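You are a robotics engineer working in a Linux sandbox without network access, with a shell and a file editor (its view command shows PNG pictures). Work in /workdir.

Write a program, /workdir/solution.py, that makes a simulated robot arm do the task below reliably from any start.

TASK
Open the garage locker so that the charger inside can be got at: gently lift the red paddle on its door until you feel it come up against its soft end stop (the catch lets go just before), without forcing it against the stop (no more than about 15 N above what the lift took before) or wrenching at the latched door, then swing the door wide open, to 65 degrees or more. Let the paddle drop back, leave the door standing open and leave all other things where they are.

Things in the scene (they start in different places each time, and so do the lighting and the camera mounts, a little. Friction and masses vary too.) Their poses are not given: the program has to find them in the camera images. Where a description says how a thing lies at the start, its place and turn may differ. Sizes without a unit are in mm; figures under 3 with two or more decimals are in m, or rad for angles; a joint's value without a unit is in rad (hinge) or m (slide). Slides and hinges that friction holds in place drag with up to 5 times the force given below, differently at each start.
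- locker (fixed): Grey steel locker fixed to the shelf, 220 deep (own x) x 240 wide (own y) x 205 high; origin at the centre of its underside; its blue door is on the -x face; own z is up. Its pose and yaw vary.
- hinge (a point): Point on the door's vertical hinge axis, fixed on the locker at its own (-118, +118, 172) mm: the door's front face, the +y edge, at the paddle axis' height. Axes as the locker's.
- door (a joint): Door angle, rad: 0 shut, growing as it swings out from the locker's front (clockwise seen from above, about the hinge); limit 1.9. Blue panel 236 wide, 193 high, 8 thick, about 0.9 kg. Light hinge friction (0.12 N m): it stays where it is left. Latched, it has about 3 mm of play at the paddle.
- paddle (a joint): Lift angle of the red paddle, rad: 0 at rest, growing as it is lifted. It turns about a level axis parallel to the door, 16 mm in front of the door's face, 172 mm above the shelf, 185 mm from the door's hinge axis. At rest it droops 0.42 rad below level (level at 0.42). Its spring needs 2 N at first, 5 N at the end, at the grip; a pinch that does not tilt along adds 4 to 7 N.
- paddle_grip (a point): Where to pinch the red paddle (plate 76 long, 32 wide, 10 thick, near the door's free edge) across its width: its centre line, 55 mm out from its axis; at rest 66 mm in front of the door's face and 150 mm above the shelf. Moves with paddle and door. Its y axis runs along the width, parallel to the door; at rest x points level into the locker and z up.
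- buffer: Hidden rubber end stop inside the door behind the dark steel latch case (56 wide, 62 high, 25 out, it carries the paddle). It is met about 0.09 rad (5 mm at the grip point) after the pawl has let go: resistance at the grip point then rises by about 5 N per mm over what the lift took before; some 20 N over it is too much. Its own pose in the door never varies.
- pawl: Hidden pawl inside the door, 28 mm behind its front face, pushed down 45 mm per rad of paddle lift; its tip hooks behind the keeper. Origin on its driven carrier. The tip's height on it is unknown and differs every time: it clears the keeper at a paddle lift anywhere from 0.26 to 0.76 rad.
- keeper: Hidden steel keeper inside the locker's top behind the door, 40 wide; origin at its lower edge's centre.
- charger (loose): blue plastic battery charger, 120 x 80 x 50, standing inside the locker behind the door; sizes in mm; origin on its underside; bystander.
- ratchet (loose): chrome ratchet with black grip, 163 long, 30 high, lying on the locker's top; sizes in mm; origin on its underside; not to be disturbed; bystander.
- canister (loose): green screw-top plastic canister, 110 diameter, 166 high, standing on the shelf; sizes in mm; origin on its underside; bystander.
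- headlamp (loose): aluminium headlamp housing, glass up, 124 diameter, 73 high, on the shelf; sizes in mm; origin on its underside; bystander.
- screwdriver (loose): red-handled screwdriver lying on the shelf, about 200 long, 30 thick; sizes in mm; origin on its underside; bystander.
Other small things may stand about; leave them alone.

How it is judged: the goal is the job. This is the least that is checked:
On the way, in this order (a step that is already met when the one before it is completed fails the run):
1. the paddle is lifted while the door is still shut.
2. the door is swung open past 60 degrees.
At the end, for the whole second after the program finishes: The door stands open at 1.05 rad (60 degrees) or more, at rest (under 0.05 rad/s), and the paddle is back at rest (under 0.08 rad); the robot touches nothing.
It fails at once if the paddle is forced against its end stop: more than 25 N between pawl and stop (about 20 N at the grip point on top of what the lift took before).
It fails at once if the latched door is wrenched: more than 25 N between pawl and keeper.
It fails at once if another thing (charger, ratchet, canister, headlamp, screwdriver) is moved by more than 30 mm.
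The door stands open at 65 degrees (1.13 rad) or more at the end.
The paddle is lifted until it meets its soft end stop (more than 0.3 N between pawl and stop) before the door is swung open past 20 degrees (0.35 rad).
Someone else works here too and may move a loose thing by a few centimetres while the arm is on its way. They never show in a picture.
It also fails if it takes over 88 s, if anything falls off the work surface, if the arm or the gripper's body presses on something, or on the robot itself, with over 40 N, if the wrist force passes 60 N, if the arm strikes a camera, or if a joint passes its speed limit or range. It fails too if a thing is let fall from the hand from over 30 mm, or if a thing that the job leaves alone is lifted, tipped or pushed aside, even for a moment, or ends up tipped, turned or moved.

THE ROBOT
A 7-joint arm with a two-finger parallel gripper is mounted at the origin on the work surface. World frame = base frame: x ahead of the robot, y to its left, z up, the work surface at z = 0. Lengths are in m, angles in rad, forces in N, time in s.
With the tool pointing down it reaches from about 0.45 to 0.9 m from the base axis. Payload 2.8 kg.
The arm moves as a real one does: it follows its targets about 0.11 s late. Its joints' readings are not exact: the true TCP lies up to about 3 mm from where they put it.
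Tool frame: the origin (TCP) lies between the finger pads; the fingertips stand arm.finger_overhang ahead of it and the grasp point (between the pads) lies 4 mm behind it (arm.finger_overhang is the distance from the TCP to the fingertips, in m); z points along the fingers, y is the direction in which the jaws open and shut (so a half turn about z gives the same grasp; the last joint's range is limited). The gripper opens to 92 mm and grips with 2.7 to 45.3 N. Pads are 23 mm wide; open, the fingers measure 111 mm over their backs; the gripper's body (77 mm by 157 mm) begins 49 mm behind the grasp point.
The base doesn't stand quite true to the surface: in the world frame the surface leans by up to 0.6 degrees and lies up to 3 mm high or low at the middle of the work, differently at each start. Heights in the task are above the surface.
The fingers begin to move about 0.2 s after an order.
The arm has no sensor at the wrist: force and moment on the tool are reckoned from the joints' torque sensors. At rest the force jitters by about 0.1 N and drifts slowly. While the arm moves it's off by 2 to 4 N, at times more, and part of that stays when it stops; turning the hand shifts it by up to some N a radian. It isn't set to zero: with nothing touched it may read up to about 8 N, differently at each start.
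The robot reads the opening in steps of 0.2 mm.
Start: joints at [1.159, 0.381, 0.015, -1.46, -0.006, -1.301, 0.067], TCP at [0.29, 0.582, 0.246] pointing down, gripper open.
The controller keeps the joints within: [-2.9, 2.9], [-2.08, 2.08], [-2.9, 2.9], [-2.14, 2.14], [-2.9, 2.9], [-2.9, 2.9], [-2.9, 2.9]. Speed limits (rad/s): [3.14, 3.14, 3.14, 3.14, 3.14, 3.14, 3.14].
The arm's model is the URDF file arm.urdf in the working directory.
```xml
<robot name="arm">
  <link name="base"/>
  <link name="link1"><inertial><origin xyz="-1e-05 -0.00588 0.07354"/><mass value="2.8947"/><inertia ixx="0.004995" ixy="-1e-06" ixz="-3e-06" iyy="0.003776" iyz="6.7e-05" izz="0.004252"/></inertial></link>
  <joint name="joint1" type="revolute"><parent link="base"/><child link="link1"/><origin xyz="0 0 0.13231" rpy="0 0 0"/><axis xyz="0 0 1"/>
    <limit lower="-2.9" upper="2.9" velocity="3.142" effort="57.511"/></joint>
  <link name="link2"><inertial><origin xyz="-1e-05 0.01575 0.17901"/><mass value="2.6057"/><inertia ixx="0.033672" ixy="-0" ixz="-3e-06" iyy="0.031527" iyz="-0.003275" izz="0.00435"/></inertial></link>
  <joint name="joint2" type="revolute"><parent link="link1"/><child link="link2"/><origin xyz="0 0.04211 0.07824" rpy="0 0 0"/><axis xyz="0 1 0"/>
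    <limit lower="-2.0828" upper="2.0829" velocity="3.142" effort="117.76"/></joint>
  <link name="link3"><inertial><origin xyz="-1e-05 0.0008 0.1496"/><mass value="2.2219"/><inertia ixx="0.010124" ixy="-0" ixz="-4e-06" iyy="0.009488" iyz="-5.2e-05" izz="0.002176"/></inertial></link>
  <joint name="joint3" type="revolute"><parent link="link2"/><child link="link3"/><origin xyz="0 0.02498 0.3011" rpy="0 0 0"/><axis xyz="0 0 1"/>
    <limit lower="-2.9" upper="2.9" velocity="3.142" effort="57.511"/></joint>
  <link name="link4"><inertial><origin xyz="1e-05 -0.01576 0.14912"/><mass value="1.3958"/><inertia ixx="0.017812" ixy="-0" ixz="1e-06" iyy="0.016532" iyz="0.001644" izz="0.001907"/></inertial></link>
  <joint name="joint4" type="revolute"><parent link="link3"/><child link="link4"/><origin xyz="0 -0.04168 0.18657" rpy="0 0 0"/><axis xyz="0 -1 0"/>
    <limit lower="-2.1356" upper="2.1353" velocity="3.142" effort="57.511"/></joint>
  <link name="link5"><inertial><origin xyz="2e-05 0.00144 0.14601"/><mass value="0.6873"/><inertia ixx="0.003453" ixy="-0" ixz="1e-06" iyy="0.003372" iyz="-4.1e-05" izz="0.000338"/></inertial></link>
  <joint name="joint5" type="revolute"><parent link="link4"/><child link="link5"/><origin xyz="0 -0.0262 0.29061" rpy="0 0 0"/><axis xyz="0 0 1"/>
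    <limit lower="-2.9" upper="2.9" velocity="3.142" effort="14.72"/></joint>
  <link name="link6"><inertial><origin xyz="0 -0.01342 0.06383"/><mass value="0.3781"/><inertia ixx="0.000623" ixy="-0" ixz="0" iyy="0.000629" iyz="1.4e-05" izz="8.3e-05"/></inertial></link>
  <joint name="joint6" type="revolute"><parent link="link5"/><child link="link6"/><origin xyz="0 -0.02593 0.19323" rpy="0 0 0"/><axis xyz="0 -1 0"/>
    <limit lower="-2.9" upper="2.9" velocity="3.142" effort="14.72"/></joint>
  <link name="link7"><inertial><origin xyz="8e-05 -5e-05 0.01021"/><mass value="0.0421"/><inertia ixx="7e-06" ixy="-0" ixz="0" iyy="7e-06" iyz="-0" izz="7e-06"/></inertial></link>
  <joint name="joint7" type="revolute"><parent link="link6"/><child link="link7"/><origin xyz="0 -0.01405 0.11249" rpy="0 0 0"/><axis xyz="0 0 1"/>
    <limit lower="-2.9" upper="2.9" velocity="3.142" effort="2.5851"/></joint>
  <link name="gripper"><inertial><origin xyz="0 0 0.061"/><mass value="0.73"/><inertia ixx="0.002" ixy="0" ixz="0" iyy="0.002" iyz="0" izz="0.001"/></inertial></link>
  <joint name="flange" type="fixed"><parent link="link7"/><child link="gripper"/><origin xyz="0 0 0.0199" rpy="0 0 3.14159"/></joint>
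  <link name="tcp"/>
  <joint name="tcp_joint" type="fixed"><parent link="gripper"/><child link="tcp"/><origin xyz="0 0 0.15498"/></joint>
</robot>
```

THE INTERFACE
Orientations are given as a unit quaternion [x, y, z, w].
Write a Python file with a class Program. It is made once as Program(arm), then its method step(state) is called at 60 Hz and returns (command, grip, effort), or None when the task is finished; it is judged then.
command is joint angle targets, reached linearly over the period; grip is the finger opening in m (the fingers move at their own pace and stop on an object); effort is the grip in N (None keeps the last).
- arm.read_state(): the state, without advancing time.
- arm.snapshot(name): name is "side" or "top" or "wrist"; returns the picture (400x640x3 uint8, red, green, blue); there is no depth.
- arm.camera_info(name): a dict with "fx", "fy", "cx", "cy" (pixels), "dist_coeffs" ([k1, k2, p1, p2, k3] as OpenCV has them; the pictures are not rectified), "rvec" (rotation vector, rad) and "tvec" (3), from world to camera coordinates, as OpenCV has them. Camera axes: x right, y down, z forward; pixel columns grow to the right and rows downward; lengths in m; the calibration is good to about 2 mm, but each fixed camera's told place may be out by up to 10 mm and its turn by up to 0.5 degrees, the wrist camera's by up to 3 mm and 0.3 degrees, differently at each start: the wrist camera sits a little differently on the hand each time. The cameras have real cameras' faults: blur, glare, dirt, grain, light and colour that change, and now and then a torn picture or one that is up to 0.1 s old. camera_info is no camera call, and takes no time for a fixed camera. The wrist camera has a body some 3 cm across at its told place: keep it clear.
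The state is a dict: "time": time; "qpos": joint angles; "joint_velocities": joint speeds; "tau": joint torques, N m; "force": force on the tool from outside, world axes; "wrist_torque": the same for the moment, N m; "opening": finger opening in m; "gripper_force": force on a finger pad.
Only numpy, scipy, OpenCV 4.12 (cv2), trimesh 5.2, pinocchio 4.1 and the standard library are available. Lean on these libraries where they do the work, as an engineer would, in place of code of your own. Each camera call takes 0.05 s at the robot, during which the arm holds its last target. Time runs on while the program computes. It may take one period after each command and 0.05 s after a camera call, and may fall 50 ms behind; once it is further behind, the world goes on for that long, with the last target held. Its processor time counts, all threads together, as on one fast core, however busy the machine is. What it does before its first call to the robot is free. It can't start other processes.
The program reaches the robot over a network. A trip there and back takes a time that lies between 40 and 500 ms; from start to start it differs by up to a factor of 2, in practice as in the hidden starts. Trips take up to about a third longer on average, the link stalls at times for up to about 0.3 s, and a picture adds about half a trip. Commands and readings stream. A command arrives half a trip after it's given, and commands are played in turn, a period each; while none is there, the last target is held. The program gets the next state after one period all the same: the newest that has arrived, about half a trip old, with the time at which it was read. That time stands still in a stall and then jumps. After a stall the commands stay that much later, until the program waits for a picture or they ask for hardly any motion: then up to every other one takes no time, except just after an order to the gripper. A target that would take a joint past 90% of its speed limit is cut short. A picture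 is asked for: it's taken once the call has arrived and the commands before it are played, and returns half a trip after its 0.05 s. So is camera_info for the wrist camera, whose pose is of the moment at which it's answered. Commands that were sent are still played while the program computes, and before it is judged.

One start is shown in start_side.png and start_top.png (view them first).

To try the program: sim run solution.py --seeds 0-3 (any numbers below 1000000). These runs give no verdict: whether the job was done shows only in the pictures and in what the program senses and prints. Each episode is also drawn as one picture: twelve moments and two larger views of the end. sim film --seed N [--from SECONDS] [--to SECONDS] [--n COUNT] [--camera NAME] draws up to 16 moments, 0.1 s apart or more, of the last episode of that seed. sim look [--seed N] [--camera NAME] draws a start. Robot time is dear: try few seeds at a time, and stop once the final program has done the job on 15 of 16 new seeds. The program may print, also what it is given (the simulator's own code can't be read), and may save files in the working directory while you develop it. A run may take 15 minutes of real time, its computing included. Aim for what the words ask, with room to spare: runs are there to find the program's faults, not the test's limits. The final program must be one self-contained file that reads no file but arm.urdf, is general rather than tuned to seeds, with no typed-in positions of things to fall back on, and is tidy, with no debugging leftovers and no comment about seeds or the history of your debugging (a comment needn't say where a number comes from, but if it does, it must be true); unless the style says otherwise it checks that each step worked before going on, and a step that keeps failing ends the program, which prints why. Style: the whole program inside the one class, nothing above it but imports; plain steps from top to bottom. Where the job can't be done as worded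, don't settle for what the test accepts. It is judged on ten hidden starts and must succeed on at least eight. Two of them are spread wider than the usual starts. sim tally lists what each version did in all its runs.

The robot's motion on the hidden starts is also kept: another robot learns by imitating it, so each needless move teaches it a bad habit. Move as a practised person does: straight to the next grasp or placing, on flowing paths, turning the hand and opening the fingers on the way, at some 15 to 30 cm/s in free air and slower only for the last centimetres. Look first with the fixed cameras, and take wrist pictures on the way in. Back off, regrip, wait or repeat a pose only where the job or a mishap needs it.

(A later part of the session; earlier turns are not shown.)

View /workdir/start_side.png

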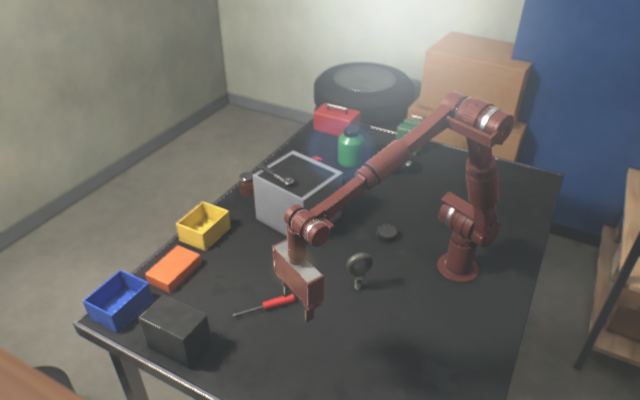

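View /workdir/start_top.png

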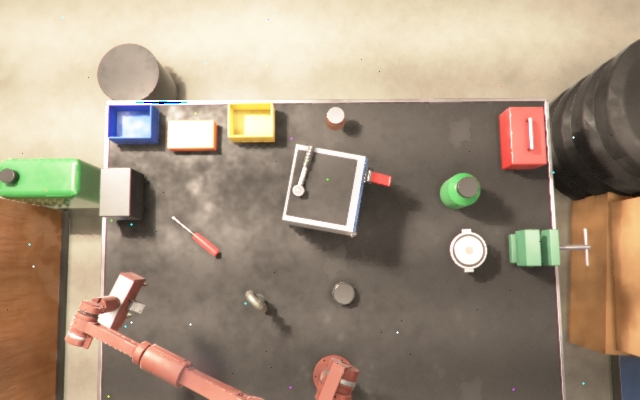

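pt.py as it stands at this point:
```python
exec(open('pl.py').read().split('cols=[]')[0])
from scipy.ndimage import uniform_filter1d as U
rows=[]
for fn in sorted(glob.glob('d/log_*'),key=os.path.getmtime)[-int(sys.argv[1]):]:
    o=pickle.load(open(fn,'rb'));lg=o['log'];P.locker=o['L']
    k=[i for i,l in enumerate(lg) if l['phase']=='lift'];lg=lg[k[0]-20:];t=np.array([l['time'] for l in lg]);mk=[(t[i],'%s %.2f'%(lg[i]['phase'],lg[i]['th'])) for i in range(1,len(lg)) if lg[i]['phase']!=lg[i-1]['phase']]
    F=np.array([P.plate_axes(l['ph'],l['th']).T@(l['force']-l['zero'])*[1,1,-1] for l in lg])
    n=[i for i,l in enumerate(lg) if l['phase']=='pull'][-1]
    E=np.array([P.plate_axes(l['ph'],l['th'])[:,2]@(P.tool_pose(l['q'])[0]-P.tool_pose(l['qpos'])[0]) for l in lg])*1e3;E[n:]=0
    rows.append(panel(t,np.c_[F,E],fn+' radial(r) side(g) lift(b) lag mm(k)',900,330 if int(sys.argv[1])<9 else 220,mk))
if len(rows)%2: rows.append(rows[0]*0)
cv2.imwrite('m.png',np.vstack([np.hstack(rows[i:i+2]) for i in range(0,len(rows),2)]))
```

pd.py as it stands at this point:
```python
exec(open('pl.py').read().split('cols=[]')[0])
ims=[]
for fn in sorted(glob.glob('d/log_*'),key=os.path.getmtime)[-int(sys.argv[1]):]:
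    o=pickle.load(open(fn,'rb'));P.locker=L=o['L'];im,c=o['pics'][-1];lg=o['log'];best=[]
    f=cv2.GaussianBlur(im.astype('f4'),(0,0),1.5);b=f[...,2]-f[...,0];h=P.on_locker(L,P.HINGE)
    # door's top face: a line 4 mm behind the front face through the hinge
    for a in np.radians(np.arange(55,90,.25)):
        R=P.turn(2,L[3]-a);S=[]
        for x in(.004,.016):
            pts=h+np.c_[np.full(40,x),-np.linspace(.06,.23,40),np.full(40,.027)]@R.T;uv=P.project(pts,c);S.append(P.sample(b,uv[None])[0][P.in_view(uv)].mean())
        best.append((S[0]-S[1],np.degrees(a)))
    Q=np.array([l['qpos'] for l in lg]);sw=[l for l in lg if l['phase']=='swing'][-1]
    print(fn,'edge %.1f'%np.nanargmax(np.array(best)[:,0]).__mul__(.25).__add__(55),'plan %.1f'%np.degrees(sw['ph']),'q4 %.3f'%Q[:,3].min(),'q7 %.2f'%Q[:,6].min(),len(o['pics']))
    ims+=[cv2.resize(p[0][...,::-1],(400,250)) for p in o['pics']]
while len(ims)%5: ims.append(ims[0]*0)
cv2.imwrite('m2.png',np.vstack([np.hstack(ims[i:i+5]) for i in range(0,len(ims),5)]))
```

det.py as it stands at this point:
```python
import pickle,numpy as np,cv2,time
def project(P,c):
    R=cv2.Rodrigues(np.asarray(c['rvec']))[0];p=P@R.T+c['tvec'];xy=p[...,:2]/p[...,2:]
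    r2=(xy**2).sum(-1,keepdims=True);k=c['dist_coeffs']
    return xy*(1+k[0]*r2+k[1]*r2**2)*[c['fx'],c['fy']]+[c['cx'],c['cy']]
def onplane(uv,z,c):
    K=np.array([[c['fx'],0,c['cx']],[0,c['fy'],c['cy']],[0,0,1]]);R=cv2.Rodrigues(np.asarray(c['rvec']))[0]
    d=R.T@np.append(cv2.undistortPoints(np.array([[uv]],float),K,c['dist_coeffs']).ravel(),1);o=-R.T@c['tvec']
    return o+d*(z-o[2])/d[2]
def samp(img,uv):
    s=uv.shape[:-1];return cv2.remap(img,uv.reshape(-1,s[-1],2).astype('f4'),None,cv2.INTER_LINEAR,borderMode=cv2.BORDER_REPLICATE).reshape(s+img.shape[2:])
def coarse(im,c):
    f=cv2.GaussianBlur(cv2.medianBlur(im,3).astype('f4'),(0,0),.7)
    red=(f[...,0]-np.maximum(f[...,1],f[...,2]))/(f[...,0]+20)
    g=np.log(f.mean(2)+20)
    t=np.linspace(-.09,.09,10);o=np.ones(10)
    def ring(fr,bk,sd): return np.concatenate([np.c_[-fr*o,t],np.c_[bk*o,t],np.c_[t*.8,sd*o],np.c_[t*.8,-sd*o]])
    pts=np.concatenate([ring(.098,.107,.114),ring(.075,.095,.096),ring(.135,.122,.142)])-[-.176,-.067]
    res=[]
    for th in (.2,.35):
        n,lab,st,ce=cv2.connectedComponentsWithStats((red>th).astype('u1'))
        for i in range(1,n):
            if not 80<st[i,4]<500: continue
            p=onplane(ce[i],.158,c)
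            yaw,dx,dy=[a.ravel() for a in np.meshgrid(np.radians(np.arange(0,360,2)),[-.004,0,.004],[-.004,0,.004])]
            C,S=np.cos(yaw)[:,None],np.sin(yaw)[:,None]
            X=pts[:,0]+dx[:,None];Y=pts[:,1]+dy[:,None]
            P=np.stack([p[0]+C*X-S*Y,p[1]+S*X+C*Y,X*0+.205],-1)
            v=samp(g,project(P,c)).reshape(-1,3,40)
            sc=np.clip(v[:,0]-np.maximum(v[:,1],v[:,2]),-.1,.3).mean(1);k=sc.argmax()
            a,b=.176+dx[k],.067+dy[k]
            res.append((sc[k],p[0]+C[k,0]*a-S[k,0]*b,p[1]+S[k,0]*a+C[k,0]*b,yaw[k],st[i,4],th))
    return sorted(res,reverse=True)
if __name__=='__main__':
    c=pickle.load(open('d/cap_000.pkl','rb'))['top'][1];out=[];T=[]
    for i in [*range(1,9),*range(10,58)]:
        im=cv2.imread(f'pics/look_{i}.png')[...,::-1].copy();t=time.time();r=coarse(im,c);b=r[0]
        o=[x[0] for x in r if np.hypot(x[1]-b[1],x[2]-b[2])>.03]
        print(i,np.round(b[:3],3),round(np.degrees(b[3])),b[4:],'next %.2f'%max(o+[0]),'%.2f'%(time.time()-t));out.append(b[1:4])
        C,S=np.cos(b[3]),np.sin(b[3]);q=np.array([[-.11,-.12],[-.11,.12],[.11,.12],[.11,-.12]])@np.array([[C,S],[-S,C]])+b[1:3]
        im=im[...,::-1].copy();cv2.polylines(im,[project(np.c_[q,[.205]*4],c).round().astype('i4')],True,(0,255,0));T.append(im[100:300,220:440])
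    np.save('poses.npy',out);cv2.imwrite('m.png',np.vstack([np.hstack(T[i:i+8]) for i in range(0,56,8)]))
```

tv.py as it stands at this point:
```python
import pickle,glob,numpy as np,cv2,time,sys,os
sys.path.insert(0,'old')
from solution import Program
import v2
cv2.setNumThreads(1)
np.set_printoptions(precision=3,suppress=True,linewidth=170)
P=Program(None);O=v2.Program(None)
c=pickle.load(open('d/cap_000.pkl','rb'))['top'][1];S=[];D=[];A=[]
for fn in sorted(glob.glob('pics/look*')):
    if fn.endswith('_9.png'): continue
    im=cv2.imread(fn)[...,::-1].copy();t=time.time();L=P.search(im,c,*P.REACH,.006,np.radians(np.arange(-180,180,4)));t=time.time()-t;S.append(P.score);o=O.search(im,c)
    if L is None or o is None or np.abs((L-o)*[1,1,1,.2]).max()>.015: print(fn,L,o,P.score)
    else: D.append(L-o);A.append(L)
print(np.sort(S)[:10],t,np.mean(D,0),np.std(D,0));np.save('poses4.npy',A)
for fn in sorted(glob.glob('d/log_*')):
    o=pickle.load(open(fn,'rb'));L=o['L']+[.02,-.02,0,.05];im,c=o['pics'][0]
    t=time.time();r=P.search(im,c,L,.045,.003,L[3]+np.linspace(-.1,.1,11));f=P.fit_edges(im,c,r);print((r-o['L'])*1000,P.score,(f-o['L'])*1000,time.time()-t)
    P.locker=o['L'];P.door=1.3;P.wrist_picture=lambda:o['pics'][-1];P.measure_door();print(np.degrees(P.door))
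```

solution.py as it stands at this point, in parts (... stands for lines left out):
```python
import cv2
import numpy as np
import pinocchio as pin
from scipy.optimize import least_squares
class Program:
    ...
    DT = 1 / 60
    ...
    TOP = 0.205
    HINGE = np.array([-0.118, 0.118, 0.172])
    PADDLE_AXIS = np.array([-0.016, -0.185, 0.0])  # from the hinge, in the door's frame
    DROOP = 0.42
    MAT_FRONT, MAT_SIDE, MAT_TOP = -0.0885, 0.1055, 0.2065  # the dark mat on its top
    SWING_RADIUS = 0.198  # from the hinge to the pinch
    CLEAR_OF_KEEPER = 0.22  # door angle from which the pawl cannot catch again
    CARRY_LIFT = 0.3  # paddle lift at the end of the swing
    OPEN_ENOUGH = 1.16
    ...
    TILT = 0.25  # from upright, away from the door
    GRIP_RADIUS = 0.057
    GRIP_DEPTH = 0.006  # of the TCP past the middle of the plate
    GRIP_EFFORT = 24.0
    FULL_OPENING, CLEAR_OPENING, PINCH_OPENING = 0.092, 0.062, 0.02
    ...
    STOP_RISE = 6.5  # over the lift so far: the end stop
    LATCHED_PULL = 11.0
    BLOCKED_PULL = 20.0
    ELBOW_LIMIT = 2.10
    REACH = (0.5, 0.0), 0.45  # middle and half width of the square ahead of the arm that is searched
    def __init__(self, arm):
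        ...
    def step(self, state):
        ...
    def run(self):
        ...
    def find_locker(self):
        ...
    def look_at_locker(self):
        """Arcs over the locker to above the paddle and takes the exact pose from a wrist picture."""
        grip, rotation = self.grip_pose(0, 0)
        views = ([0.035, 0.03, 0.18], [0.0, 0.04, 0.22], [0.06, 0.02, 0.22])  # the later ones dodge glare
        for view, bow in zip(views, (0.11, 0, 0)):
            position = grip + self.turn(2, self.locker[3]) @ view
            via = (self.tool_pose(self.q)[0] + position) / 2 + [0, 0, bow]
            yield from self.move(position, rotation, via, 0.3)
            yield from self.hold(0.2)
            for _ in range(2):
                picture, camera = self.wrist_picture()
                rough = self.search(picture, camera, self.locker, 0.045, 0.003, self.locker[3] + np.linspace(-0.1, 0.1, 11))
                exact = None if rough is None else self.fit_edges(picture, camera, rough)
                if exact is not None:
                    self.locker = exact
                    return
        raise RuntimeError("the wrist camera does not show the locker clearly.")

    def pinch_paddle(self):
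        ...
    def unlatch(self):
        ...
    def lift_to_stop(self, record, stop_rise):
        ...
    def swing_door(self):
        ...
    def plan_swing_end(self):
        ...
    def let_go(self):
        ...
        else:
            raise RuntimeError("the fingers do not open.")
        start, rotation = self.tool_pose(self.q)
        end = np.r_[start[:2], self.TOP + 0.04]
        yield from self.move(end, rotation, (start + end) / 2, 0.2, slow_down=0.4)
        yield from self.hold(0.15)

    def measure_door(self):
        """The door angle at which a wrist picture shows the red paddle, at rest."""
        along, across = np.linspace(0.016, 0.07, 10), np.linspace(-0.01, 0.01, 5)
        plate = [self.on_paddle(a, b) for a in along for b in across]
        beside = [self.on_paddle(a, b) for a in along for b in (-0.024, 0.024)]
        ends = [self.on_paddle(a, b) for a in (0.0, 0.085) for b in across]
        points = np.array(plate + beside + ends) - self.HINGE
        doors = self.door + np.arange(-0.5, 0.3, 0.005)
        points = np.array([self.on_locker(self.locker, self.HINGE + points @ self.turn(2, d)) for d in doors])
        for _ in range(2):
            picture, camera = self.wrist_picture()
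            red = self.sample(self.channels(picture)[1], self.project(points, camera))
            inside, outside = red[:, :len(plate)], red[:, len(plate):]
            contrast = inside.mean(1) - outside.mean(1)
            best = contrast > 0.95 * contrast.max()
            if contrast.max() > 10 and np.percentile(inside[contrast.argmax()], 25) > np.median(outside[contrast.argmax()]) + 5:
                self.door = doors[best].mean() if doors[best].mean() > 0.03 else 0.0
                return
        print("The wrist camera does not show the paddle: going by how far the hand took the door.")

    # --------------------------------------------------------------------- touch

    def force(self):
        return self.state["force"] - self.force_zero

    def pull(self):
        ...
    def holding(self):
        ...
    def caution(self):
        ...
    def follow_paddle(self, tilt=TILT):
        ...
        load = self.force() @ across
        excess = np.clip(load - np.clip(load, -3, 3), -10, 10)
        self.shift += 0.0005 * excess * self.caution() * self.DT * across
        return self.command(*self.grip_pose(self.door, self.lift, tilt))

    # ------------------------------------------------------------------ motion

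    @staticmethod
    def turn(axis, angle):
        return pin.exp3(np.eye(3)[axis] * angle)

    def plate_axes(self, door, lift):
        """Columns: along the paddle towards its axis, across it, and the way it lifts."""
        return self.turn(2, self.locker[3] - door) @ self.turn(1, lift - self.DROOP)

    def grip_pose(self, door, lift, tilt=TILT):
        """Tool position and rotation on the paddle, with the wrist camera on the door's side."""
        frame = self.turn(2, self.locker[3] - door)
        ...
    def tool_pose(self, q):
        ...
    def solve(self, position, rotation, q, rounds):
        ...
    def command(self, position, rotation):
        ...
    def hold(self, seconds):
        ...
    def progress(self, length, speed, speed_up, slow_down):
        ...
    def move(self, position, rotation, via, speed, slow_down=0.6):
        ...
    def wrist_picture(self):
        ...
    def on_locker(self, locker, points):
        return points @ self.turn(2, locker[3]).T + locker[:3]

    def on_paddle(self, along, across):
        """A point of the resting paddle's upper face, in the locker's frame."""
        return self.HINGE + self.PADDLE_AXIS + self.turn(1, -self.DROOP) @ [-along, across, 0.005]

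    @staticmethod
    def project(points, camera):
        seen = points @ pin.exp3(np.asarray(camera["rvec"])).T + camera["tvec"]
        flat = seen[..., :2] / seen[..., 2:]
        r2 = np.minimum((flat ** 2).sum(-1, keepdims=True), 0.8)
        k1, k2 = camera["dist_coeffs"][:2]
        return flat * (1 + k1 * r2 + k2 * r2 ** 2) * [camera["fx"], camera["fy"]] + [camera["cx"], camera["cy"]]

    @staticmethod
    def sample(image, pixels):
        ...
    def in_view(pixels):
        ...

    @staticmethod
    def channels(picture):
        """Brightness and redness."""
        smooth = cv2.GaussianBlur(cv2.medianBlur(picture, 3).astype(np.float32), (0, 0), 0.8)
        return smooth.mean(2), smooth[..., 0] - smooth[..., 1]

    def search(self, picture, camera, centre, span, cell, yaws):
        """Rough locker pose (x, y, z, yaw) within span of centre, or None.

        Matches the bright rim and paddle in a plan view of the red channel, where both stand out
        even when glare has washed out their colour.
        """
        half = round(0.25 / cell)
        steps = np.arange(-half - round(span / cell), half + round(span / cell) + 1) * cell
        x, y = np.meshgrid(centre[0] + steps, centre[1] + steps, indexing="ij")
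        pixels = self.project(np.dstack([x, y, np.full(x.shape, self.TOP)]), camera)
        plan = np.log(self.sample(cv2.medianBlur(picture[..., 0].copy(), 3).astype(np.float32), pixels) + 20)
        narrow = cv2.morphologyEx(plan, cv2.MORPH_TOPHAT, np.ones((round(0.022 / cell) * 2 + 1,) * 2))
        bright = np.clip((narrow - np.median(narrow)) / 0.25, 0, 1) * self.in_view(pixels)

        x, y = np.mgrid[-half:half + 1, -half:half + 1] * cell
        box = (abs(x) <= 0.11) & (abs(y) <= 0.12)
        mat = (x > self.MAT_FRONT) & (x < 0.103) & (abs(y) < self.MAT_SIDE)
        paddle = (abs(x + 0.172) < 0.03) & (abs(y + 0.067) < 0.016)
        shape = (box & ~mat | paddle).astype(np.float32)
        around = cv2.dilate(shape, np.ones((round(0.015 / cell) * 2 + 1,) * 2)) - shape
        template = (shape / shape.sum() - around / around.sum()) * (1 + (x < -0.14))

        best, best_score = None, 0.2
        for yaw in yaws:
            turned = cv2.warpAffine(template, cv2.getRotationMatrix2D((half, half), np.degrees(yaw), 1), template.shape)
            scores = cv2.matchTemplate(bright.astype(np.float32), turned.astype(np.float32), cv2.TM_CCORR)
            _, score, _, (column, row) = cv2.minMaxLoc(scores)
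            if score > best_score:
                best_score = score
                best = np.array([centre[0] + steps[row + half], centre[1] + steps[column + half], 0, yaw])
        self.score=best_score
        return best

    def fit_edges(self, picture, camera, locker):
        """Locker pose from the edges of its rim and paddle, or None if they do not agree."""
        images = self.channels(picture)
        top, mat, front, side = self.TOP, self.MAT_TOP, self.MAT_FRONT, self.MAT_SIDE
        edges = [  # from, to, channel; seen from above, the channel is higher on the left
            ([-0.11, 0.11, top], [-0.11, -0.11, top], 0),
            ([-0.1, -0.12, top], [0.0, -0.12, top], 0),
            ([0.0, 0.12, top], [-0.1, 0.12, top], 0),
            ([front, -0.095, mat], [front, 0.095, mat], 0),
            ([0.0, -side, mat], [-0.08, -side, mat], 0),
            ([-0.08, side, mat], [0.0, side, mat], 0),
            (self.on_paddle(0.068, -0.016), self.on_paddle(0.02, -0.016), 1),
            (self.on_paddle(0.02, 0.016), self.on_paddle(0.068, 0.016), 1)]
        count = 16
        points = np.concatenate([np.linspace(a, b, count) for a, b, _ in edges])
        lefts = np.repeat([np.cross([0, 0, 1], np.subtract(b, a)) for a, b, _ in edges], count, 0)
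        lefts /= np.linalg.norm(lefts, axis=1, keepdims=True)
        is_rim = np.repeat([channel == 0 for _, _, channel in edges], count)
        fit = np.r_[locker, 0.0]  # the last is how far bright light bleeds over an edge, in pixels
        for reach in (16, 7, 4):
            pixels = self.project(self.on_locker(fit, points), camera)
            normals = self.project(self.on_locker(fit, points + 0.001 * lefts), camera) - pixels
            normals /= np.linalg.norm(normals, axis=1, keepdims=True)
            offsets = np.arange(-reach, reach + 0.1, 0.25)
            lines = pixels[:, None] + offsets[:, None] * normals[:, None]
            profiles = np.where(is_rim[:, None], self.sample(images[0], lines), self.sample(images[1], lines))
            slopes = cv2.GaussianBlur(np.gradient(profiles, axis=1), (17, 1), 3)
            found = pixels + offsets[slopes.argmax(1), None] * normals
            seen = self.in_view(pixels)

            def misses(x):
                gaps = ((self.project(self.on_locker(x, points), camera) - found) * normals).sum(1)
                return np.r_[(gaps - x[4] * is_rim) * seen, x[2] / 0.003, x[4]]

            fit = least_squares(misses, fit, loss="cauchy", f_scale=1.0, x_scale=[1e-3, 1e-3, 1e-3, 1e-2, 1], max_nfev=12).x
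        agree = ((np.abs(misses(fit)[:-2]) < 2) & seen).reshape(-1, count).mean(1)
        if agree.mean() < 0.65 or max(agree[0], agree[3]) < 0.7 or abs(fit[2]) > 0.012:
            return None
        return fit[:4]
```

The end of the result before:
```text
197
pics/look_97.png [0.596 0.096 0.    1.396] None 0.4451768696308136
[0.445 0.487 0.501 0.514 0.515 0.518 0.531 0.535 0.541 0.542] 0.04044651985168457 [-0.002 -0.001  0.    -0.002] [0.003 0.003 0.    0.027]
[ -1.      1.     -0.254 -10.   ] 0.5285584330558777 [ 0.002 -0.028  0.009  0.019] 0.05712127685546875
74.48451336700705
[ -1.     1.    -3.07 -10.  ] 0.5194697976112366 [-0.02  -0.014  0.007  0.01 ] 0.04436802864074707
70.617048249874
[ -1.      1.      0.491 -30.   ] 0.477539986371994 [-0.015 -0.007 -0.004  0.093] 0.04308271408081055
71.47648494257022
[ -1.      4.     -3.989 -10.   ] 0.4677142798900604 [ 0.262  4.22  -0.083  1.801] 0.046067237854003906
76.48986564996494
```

```bash
cd /workdir; python3 - <<'E'
import pickle,cv2,numpy as np
from solution import Program
P=Program(None);o=pickle.load(open('d/log_603000.pkl','rb'));im,c=o['pics'][0];print(im[120:200:2,250].T)
v=cv2.resize(im[60:330,:520,::-1],None,fx=3,fy=3,interpolation=cv2.INTER_CUBIC)
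for d,col in((0,(0,0,255)),(.0042,(0,200,0))):
    L=o['L']+[0,d,0,0]
    for pts in([[0,.12,.205],[-.11,.12,.205],[-.11,0,.205],[-.11,-.12,.205],[0,-.12,.205]],[[0,.1055,.2065],[-.0885,.1055,.2065],[-.0885,0,.2065],[-.0885,-.1055,.2065],[0,-.1055,.2065]],[P.on_paddle(.01,.016),P.on_paddle(.076,.016),P.on_paddle(.076,-.016),P.on_paddle(.01,-.016)]):
        cv2.polylines(v,[((P.project(P.on_locker(L,np.array(pts)),c)-[0,60])*3+1).astype('i4')],False,col)
cv2.imwrite('m.png',v)
E
```

View /workdir/m.png

```text
[[208 208 207 223 244 248 249 249 249 249 249 249 249 249 249 249 249 249
  249 249 249 249 249 249 248 246 222 180 184 207 216 214 186 148 146 146
  143 144 139 141]
 [215 215 213 228 246 249 249 249 249 249 249 249 249 249 249 249 249 249
  249 249 249 249 249 249 249 249 238 206 215 236 244 240 209 164 158 156
  154 155 151 153]
 [218 216 215 230 247 249 249 249 249 249 249 249 249 249 249 249 249 249
  249 249 249 249 249 249 249 249 249 231 240 249 249 249 232 186 172 166
  163 163 158 159]]
```

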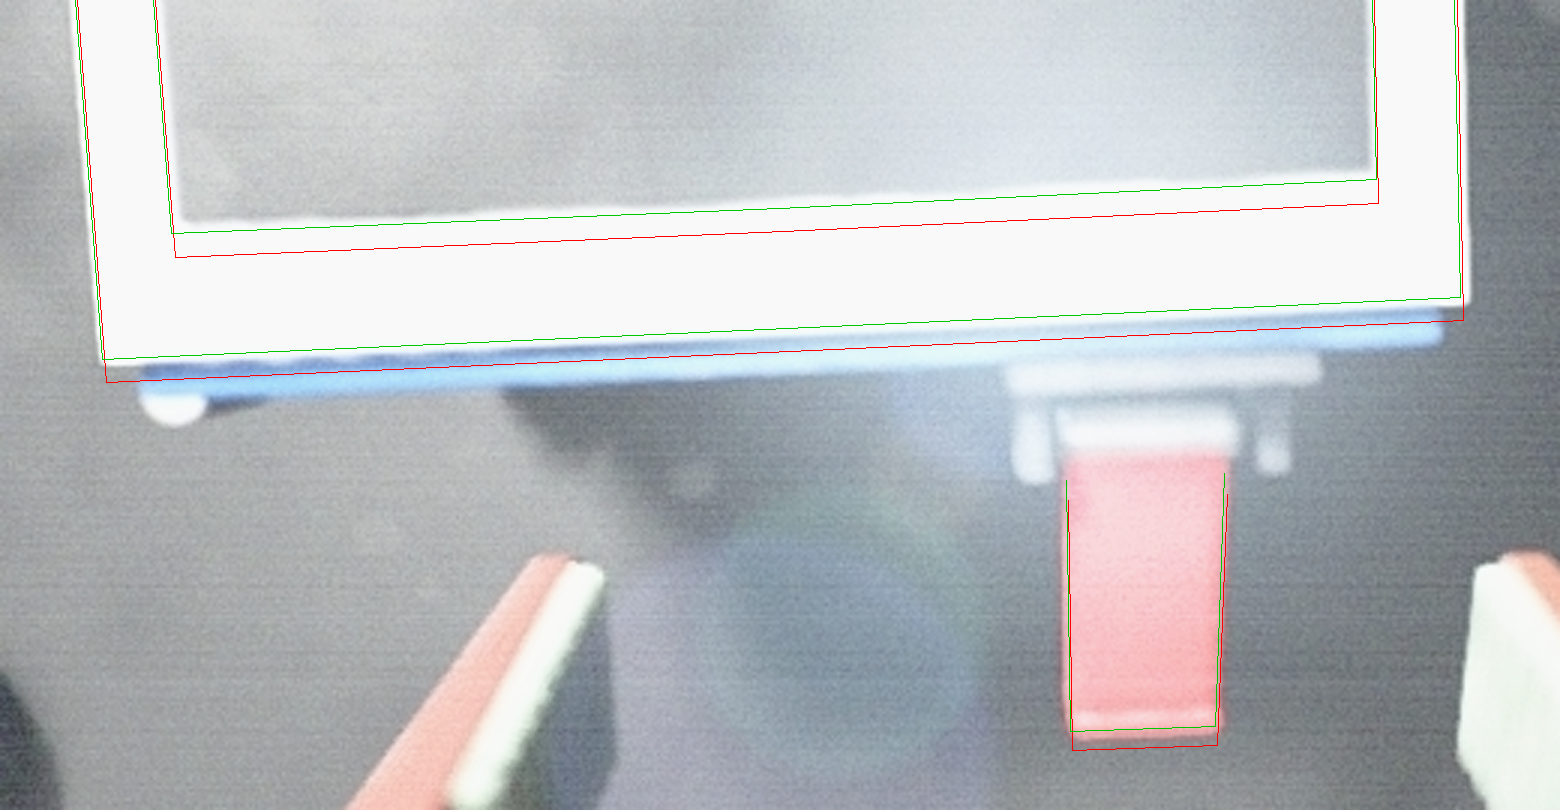

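```bash
cd /workdir; python3 - <<'E'
s=open('solution.py').read()
def rep(a,b):
    global s
    assert s.count(a)==1,a
    s=s.replace(a,b)
def between(a,b,new):
    global s
    i=s.index(a);j=s.index(b,i) if b else len(s);s=s[:i]+new+s[j:]
between("    @staticmethod\n    def channels","    def search",'''    @staticmethod
    def smooth(picture):
        return cv2.GaussianBlur(cv2.medianBlur(picture, 3).astype(np.float32), (0, 0), 0.8)

''')
between("    def fit_edges",None,'''    def fit_edges(self, picture, camera, locker):
        """Locker pose from the edges of its rim and paddle, or None if they do not agree."""
        red = self.smooth(picture)[..., 0].copy()
        top, mat, front, side = self.TOP, self.MAT_TOP, self.MAT_FRONT, self.MAT_SIDE
        edges = np.array([  # from, to, with the bright side on the left; the first three run along the door
            ([-0.11, 0.11, top], [-0.11, -0.11, top]),
            ([front, -0.095, mat], [front, 0.095, mat]),
            (self.on_paddle(0.076, 0.011), self.on_paddle(0.076, -0.011)),
            ([-0.1, -0.12, top], [-0.02, -0.12, top]),
            ([-0.02, 0.12, top], [-0.1, 0.12, top]),
            ([-0.02, -side, mat], [-0.08, -side, mat]),
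            ([-0.08, side, mat], [-0.02, side, mat]),
            (self.on_paddle(0.068, -0.016), self.on_paddle(0.02, -0.016)),
            (self.on_paddle(0.02, 0.016), self.on_paddle(0.068, 0.016))])
        count = 16
        points = np.concatenate([np.linspace(a, b, count) for a, b in edges])
        lefts = np.repeat(np.cross([0, 0, 1], edges[:, 1] - edges[:, 0]), count, 0)
        lefts /= np.linalg.norm(lefts, axis=1, keepdims=True)
        fit = np.r_[locker, 0.0]  # the last is how far bright light bleeds over an edge, in pixels
        for reach in (12, 6, 4):
            pixels = self.project(self.on_locker(fit, points), camera)
            normals = self.project(self.on_locker(fit, points + 0.001 * lefts), camera) - pixels
            normals /= np.linalg.norm(normals, axis=1, keepdims=True)
            offsets = np.arange(-reach, reach + 0.1, 0.25)
            profiles = self.sample(red, pixels[:, None] + offsets[:, None] * normals[:, None])
            slopes = cv2.GaussianBlur(np.gradient(profiles, axis=1), (17, 1), 3)
            found = pixels + offsets[slopes.argmax(1), None] * normals
            seen = self.in_view(pixels)

            def misses(x):
                gaps = ((self.project(self.on_locker(x, points), camera) - found) * normals).sum(1)
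                return np.r_[(gaps - x[4]) * seen, x[2] / 0.003, x[4]]

            fit = least_squares(misses, fit, loss="soft_l1", x_scale=[1e-3, 1e-3, 1e-3, 1e-2, 1], max_nfev=12).x
        agree = ((np.abs(misses(fit)[:-2]) < 2) & seen).reshape(-1, count).mean(1)
        self.dbg=(fit[4],agree,np.median(misses(fit)[:-2].reshape(-1,count),1))
        if agree.mean() < 0.6 or np.median(agree[:3]) < 0.6 or abs(fit[2]) > 0.012:
            return None
        return fit[:4]
''')
between("    def measure_door","    # ---",'''    def measure_door(self):
        """The door angle at which a wrist picture shows the red paddle, at rest."""
        along, across = np.linspace(0.03, 0.07, 5), np.linspace(-0.01, 0.01, 5)
        pairs = np.array(  # just inside and just outside its tip and its long edges
            [(self.on_paddle(0.073, b), self.on_paddle(0.080, b)) for b in across]
            + [(self.on_paddle(a, 0.008 * b), self.on_paddle(a, 0.024 * b)) for a in along for b in (-1, 1)])
        doors = self.door + np.arange(-0.5, 0.3, 0.005)
        points = np.array([self.on_locker(self.locker, self.HINGE + (pairs - self.HINGE) @ self.turn(2, d)) for d in doors])
        for _ in range(2):
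            picture, camera = self.wrist_picture()
            colours = self.smooth(picture)
            pixels = self.project(points, camera)
            redness = self.sample(colours[..., 0] - colours[..., 1], pixels.reshape(len(doors), -1, 2))
            contrast = (redness[:, ::2] - redness[:, 1::2]) * self.in_view(pixels).all(2)
            best = contrast.mean(1).argmax()
            if np.percentile(contrast[best], 25) > 8:
                self.door = doors[best] if doors[best] > 0.03 else 0.0
                return
        print("The wrist camera does not show the paddle: going by how far the hand took the door.")

''')
rep('''plan = np.log(self.sample(cv2.medianBlur(picture[..., 0].copy(), 3).astype(np.float32), pixels) + 20)''','''plan = np.log(self.sample(self.smooth(picture)[..., 0].copy(), pixels) + 20)''')
open('solution.py','w').write(s)
E
cat >> tv.py <<'E'
rng=np.random.default_rng(0)
for fn in sorted(glob.glob('d/log_*')+glob.glob('old/log_*')):
    o=pickle.load(open(fn,'rb'));p=[p for p in o['pics'] if len(p)==2 or p[0]=='wrist'][0];im,c=p[-2:];F=[]
    for k in range(8):
        L=o['L']*[1,1,0,1]+rng.uniform(-1,1,4)*[.03,.03,0,.07];r=P.search(im,c,L,.045,.003,L[3]+np.linspace(-.1,.1,11));F.append(P.fit_edges(im,c,r))
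    print(fn,np.mean(F,0)*1000,np.ptp(F,axis=0)*1000,'%.2f'%P.score,*P.dbg)
for i in (1,2,3,5,6):
    im=cv2.imread(f'pics/look_{i}.png')[...,::-1].copy();im[120:260,215:400]=im[260:400,440:255:-1].mean((0,1));c=pickle.load(open('d/cap_000.pkl','rb'))['top'][1]
    print(P.search(im,c,*P.REACH,.006,np.radians(np.arange(-180,180,4))),P.score)
E
OMP_NUM_THREADS=1 python3 tv.py
```

```text
pics/look_97.png [0.596 0.096 0.    1.396] None 0.4280093014240265
[0.428 0.447 0.474 0.475 0.479 0.503 0.509 0.51  0.511 0.512] 0.050003767013549805 [-0.002 -0.     0.    -0.001] [0.003 0.003 0.    0.028]
[ -1.      1.     -0.254 -10.   ] 0.5289337635040283 [ 0.132 -0.232  0.124 -0.977] 0.06639361381530762
74.48451336700705
[ -1.     1.    -3.07 -10.  ] 0.5194113850593567 [ 0.118 -0.422  0.249 -1.77 ] 0.039539337158203125
71.90620328891833
[ -1.      1.      0.491 -30.   ] 0.4845660328865051 [ 0.035 -0.136  0.056 -1.182] 0.05023694038391113
72.19268218648375
[ -1.      4.     -3.989 -10.   ] 0.47217655181884766 [ 0.471  4.22  -0.12  -2.448] 0.047522544860839844
The wrist camera does not show the paddle: going by how far the hand took the door.
74.48451336700703
d/log_551392.pkl [ 551.523   84.015    0.373 1812.071] [0.016 0.016 0.032 0.098] 0.54 0.8887466067141128 [1.    0.938 1.    1.    1.    1.    1.    1.    1.   ] [-0.387  0.597  0.597  0.204 -0.135 -0.106  0.104 -0.645  0.114]
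d/log_577621.pkl [ 577.735  182.826    3.321 1388.64 ] [0.014 0.017 0.03  0.16 ] 0.53 1.4969871555593728 [1.    0.625 1.    0.812 0.875 0.75  0.812 1.    0.125] [ 0.026  1.133  1.718  0.008 -0.507  0.746 -0.365 -0.707 -2.908]
d/log_589624.pkl [ 589.666  160.94    -0.441 1345.203] [0.025 0.02  0.015 0.205] 0.49 1.188441438393513 [1.    0.875 1.    0.812 0.812 0.75  0.812 1.    1.   ] [ 0.303  0.343  0.314  0.313 -0.212  0.     0.    -0.974 -0.03 ]
d/log_603000.pkl [ 603.464  165.239    3.862 1483.931] [0.026 0.014 0.031 0.143] 0.48 2.5057876998001287 [1.    1.    1.    0.875 0.938 0.812 0.938 1.    1.   ] [ 0.288  1.285  0.291  0.219 -0.111  0.006 -0.001 -1.354 -0.412]
old/log_551547.pkl [ 551.657   84.557   -0.264 1812.541] [0.014 0.011 0.022 0.1  ] 0.54 0.7978210182260359 [1.    0.938 1.    1.    1.    1.    1.    1.    1.   ] [-0.061 -0.028  0.087  0.213 -0.017 -0.306  0.178 -0.557  0.217]
old/log_575183.pkl [ 575.209  186.522    2.924 1395.622] [0.012 0.008 0.013 0.076] 0.55 1.3724197304474302 [1.    1.    1.    0.938 1.    0.875 0.938 1.    0.75 ] [ 0.353  0.648  0.379  0.374 -0.345  0.63  -0.276 -0.643 -0.602]
old/log_587234.pkl [ 587.244  162.052   -0.098 1347.243] [0.007 0.011 0.011 0.064] 0.52 1.1419992480477499 [1.    1.    1.    0.938 1.    0.938 0.938 1.    1.   ] [ 0.591  0.369 -0.15   0.602 -0.015  0.056  0.052 -0.779 -0.13 ]
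old/log_603753.pkl [ 603.874  166.266    3.229 1483.232] [0.015 0.017 0.026 0.203] 0.45 2.2153300994745386 [1. 1. 1. 1. 1. 1. 1. 1. 1.] [ 0.628  1.179  0.03   0.281  0.017 -0.209  0.072 -1.259 -0.411]
old/log_603978.pkl [ 604.134  164.371    2.908 1481.073] [0.008 0.022 0.018 0.056] 0.45 2.2738877261694 [1. 1. 1. 1. 1. 1. 1. 1. 1.] [ 0.67   1.75   0.209 -0.021 -0.013 -0.032  0.205 -1.308 -0.48 ]
[0.764 0.174 0.    1.536] 0.23344817757606506
[ 0.806  0.438  0.    -3.142] 0.21990488469600677
[ 0.152  0.384  0.    -0.489] 0.20091670751571655
[ 0.794 -0.132  0.    -3.142] 0.22407236695289612
[ 0.782  0.45   0.    -1.606] 0.2391694188117981
```

```bash
cd /workdir; python3 - <<'E'
import pickle,numpy as np
from solution import Program
P=Program(None)
for fn in ['d/log_577621.pkl','old/log_575183.pkl','d/log_603000.pkl']:
    lg=pickle.load(open(fn,'rb'))['log'];k=[i for i,l in enumerate(lg) if l['phase']=='pinch'][0];g=P.tool_pose(lg[k-1]['q'])[0]
    print([(round(l['time'],2),round(float(np.linalg.norm(P.tool_pose(l['qpos'])[0]-g))*1e3,1)) for l in lg[k-12:k+4:2]])
    print('time steps',np.round(np.diff([l['time'] for l in lg[:8]]),3),lg[0]['time'])
s=open('solution.py').read()
s=s.replace("None, 0.2\n","None, 0.3\n").replace('''via, 0.3)
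            yield from self.hold(0.2)''','''via, 0.3, slow_down=0.8)
            yield from self.hold(0.25)  # the arm lags, and the picture may be 0.1 s old''')
import re
s=re.sub(r"        self.(dbg|score)=.*\n","",s)
open('solution.py','w').write(s)
E
cat solution.py wrap.txt > dev.py; sim run dev.py --seeds 132,116,115,122,125,140,10,11 | grep -v drawn; python3 pt.py 8;python3 pd.py 8 2>/dev/null
```

View /workdir/m.png

```text
[(3.09, 6.4), (3.12, 5.0), (3.16, 4.2), (3.19, 3.9), (3.23, 3.5), (3.26, 3.0), (3.29, 2.2), (3.54, 3.0)]
time steps [0.508 0.017 0.017 0.017 0.017 0.017 0.017] 0.0
[(3.16, 5.6), (3.19, 4.1), (3.23, 3.4), (3.26, 3.2), (3.29, 3.0), (3.33, 2.6), (3.36, 2.0), (3.6, 2.9)]
time steps [0.542 0.017 0.017 0.017 0.017 0.017 0.017] 0.0
[(3.18, 6.0), (3.22, 4.5), (3.25, 3.7), (3.28, 3.3), (3.32, 2.9), (3.35, 2.1), (3.38, 1.2), (3.62, 2.9)]
time steps [0.5   0.017 0.017 0.017 0.017 0.017 0.017] 0.0
seed 132: ran (22.27 s, 0.05 s of it while the program computed)
  peaks (forces smoothed over 0.04 s; joint_speed as a share of its limit): {'wrist_N': 20.7, 'joint_speed': 0.42}
  printed:
    stop at 0.93 t=15.7
    plan [1.33 0.25] =76 deg
    Done: the door stands open at 74 degrees.
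    d/log_453112.pkl [0.4531, 0.2781, 0.0031, 2.3426] trip 0.075 pics 2 shift [-1.4  0.7 -0. ]
seed 116: ran (18.68 s, 0.05 s of it while the program computed)
  peaks (forces smoothed over 0.04 s; joint_speed as a share of its limit): {'wrist_N': 17.73, 'joint_speed': 0.27}
  printed:
    stop at 0.66 t=12.2
    plan [1.33 0.25] =76 deg
    Done: the door stands open at 76 degrees.
    d/log_593256.pkl [0.5933, 0.1782, 0.0033, 1.6511] trip 0.083 pics 2 shift [ 2.1 -0.   0. ]
seed 115: ran (15.68 s, 0.06 s of it while the program computed)
  peaks (forces smoothed over 0.04 s; joint_speed as a share of its limit): {'wrist_N': 17.43, 'joint_speed': 0.29}
  printed:
    stop at 0.44 t=9.2
    plan [1.33 0.1 ] =76 deg
    Done: the door stands open at 74 degrees.
    d/log_549084.pkl [0.5491, 0.2054, -0.003, 1.6595] trip 0.058 pics 2 shift [-0.4  0.1 -0. ]
seed 122: ran (22.42 s, 0.05 s of it while the program computed)
  peaks (forces smoothed over 0.04 s; joint_speed as a share of its limit): {'wrist_N': 18.13, 'joint_speed': 0.29}
  printed:
    stop at 0.92 t=16.0
    plan [1.33 0.05] =76 deg
    Done: the door stands open at 74 degrees.
    d/log_671093.pkl [0.6711, 0.0576, -0.0012, 1.152] trip 0.05 pics 2 shift [-0.5 -0.6  0. ]
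seed 125: ran (16.35 s)
  peaks (forces smoothed over 0.04 s; joint_speed as a share of its limit): {'wrist_N': 16.72, 'joint_speed': 0.32}
  printed:
    stop at 0.50 t=9.9
    plan [1.33 0.25] =76 deg
    Done: the door stands open at 76 degrees.
    d/log_580954.pkl [0.581, 0.24, 0.0004, 1.9532] trip 0.067 pics 2 shift [-1.1 -0.3 -0. ]
seed 140: ran (18.77 s)
  peaks (forces smoothed over 0.04 s; joint_speed as a share of its limit): {'wrist_N': 15.1, 'joint_speed': 0.39}
  printed:
    stop at 0.73 t=12.4
    plan [1.33 0.25] =76 deg
    Done: the door stands open at 77 degrees.
    d/log_485135.pkl [0.4851, 0.2601, 0.0004, 2.1881] trip 0.058 pics 2 shift [-1.4  1.5 -0. ]
seed 10: ran (20.02 s)
  peaks (forces smoothed over 0.04 s; joint_speed as a share of its limit): {'wrist_N': 18.65, 'joint_speed': 0.26}
  printed:
    stop at 0.73 t=13.5
    plan [1.33 0.1 ] =76 deg
    Done: the door stands open at 74 degrees.
    d/log_639641.pkl [0.6396, 0.0316, -0.0003, 1.2154] trip 0.083 pics 2 shift [ 2.7 -1.   0. ]
seed 11: ran (18.59 s, 0.05 s of it while the program computed)
  peaks (forces smoothed over 0.04 s; joint_speed as a share of its limit): {'wrist_N': 14.34, 'joint_speed': 0.3}
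  printed:
    stop at 0.49 t=12.3
    plan [1.33 0.25] =76 deg
    Done: the door stands open at 76 degrees.
    d/log_558682.pkl [0.5587, 0.0639, -0.0031, 1.7271] trip 0.05 pics 4 shift [-3.5  1.9 -0. ]
8 run
d/log_549084.pkl edge 76.8 plan 76.2 q4 -2.097 q7 -1.78 2
d/log_593256.pkl edge 77.0 plan 76.2 q4 -2.052 q7 -1.80 2
d/log_453112.pkl edge 73.8 plan 76.2 q4 -1.821 q7 -2.15 2
d/log_671093.pkl edge 89.8 plan 76.2 q4 -2.085 q7 -1.53 2
d/log_580954.pkl edge 74.5 plan 76.2 q4 -1.862 q7 -1.94 2
d/log_485135.pkl edge 77.0 plan 76.2 q4 -1.880 q7 -2.08 2
d/log_558682.pkl edge 76.0 plan 76.2 q4 -1.939 q7 -2.02 4
d/log_639641.pkl edge 76.0 plan 76.2 q4 -2.096 q7 -1.63 2
```

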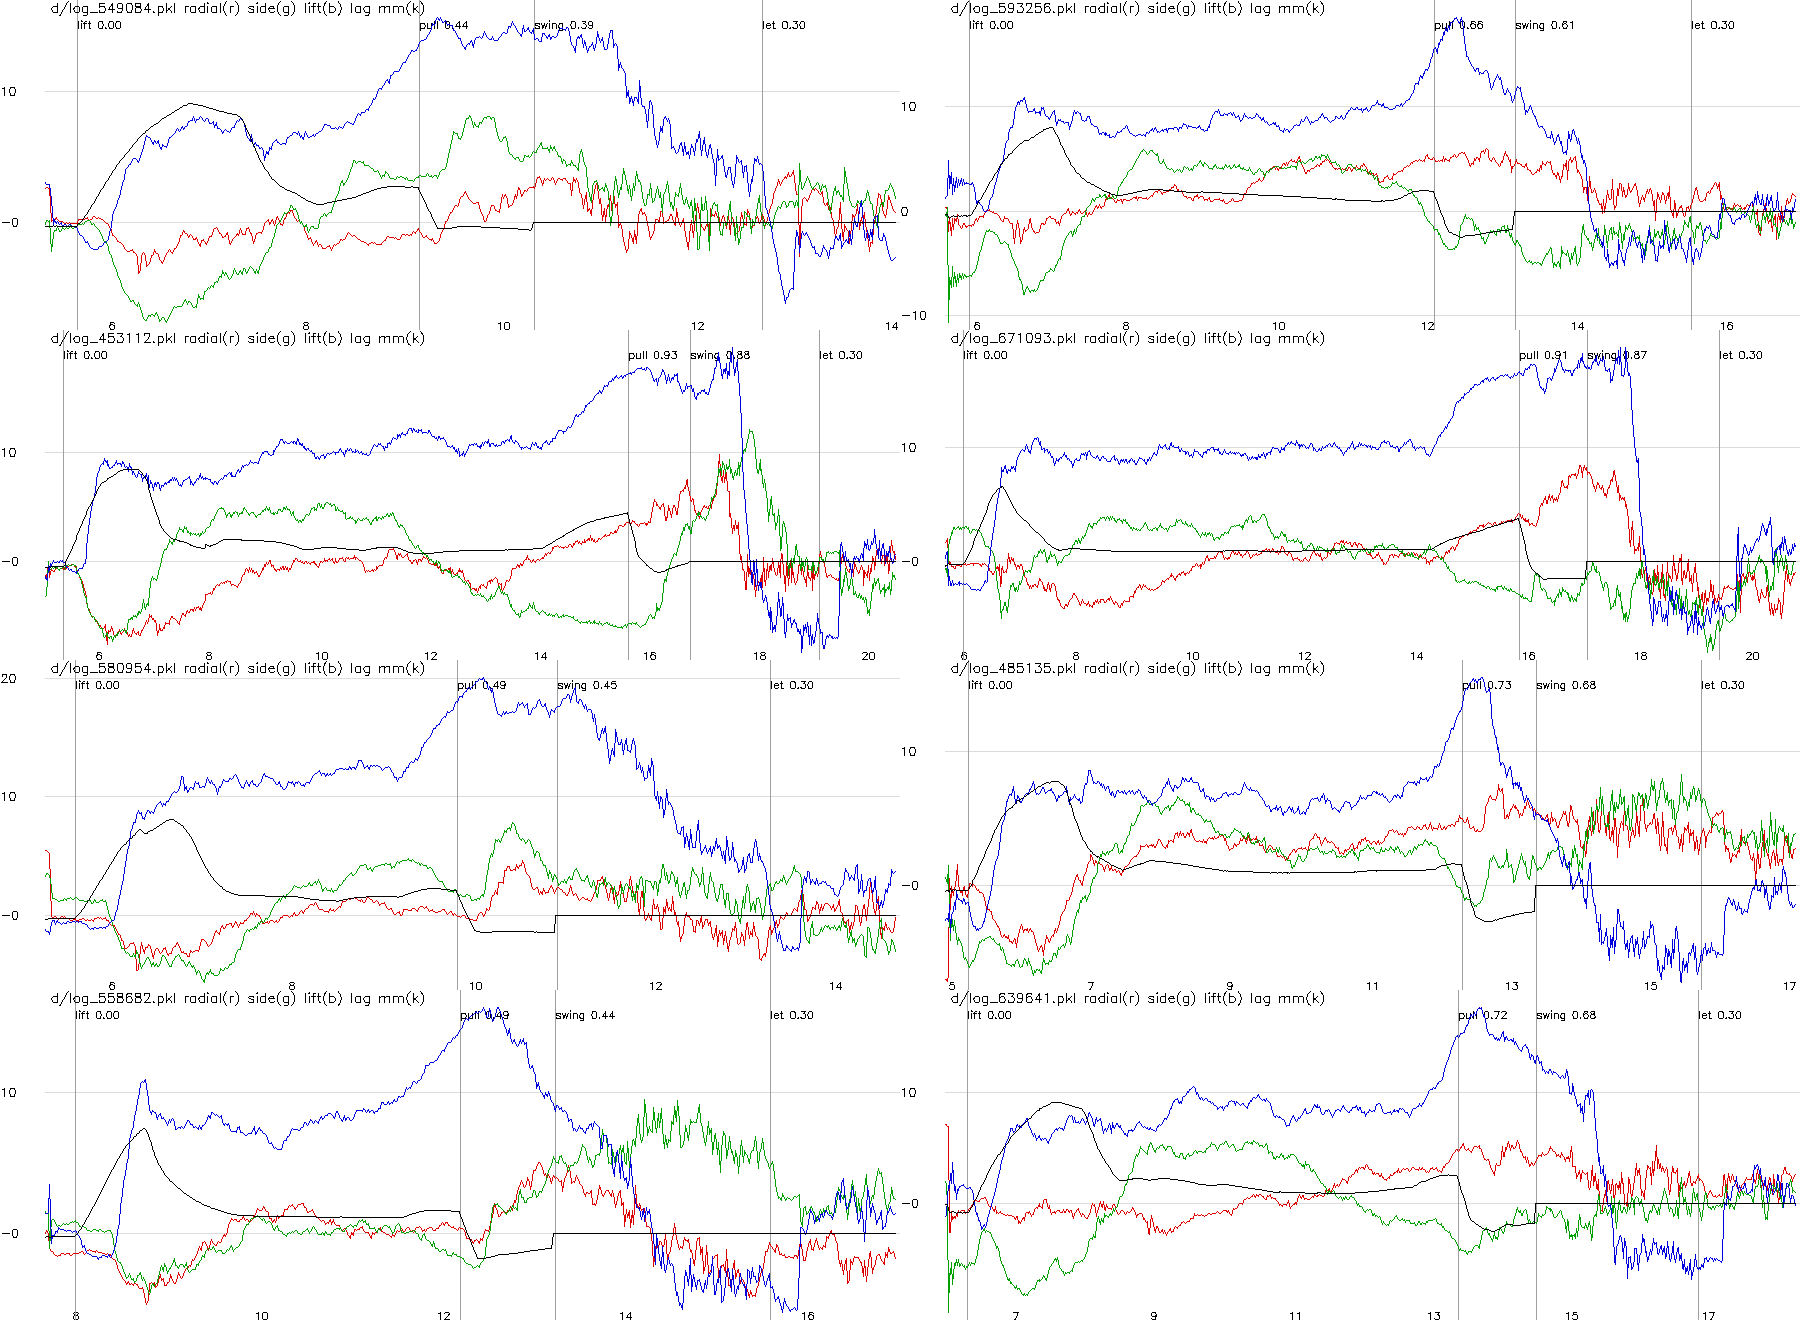

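```bash
cd /workdir; cat > pv.py <<'E'
import pickle,cv2,numpy as np,sys
src=open('solution.py').read().replace("        if agree.mean()","        print(np.round(fit,4),agree.round(2),np.median(misses(fit)[:-2].reshape(-1,count),1).round(1))\n        if agree.mean()").replace("        return best\n","        print('score',best_score);return best\n")
exec(src);P=Program(None);o=pickle.load(open(sys.argv[1],'rb'));print(o['L'])
for im,c in o['pics'][:-1]:
    L=o['L']*[1,1,0,1];r=P.search(im,c,L,.045,.003,L[3]+np.linspace(-.1,.1,11));print(r)
    if r is not None: print(P.fit_edges(im,c,r))
cv2.imwrite('m.png',np.hstack([p[0][...,::-1] for p in o['pics'][:3]]))
E
python3 pv.py d/log_558682.pkl
```

View /workdir/m.png

```text
[ 0.55868292  0.06388966 -0.00314004  1.72711549]
score 0.44650357961654663
[0.55568292 0.06388966 0.         1.70711549]
[ 0.5587  0.0635 -0.0034  1.7263  1.4246] [1.   0.56 0.   0.94 0.88 0.88 0.81 1.   1.  ] [-0.2  1.6  2.6 -0.2 -0.5  0.  -0.1 -0.7 -0.2]
None
score 0.45217302441596985
[0.55568292 0.06388966 0.         1.70711549]
[ 0.5587  0.064  -0.0033  1.7268  1.4536] [0.94 0.5  0.   0.88 0.81 0.88 0.81 1.   1.  ] [-0.1  1.8  2.5  0.  -0.7  0.  -0.1 -0.5 -0.2]
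None
score 0.44014406204223633
[0.55568292 0.06388966 0.         1.68711549]
[ 0.5587  0.0639 -0.0031  1.7271  1.3194] [1.   0.75 1.   0.62 0.56 0.5  0.44 1.   1.  ] [ 0.2  1.   0.7  0.  -0.3 -0.   0.  -0.6 -0. ]
[ 0.55866794  0.0639057  -0.00310612  1.72711967]
```

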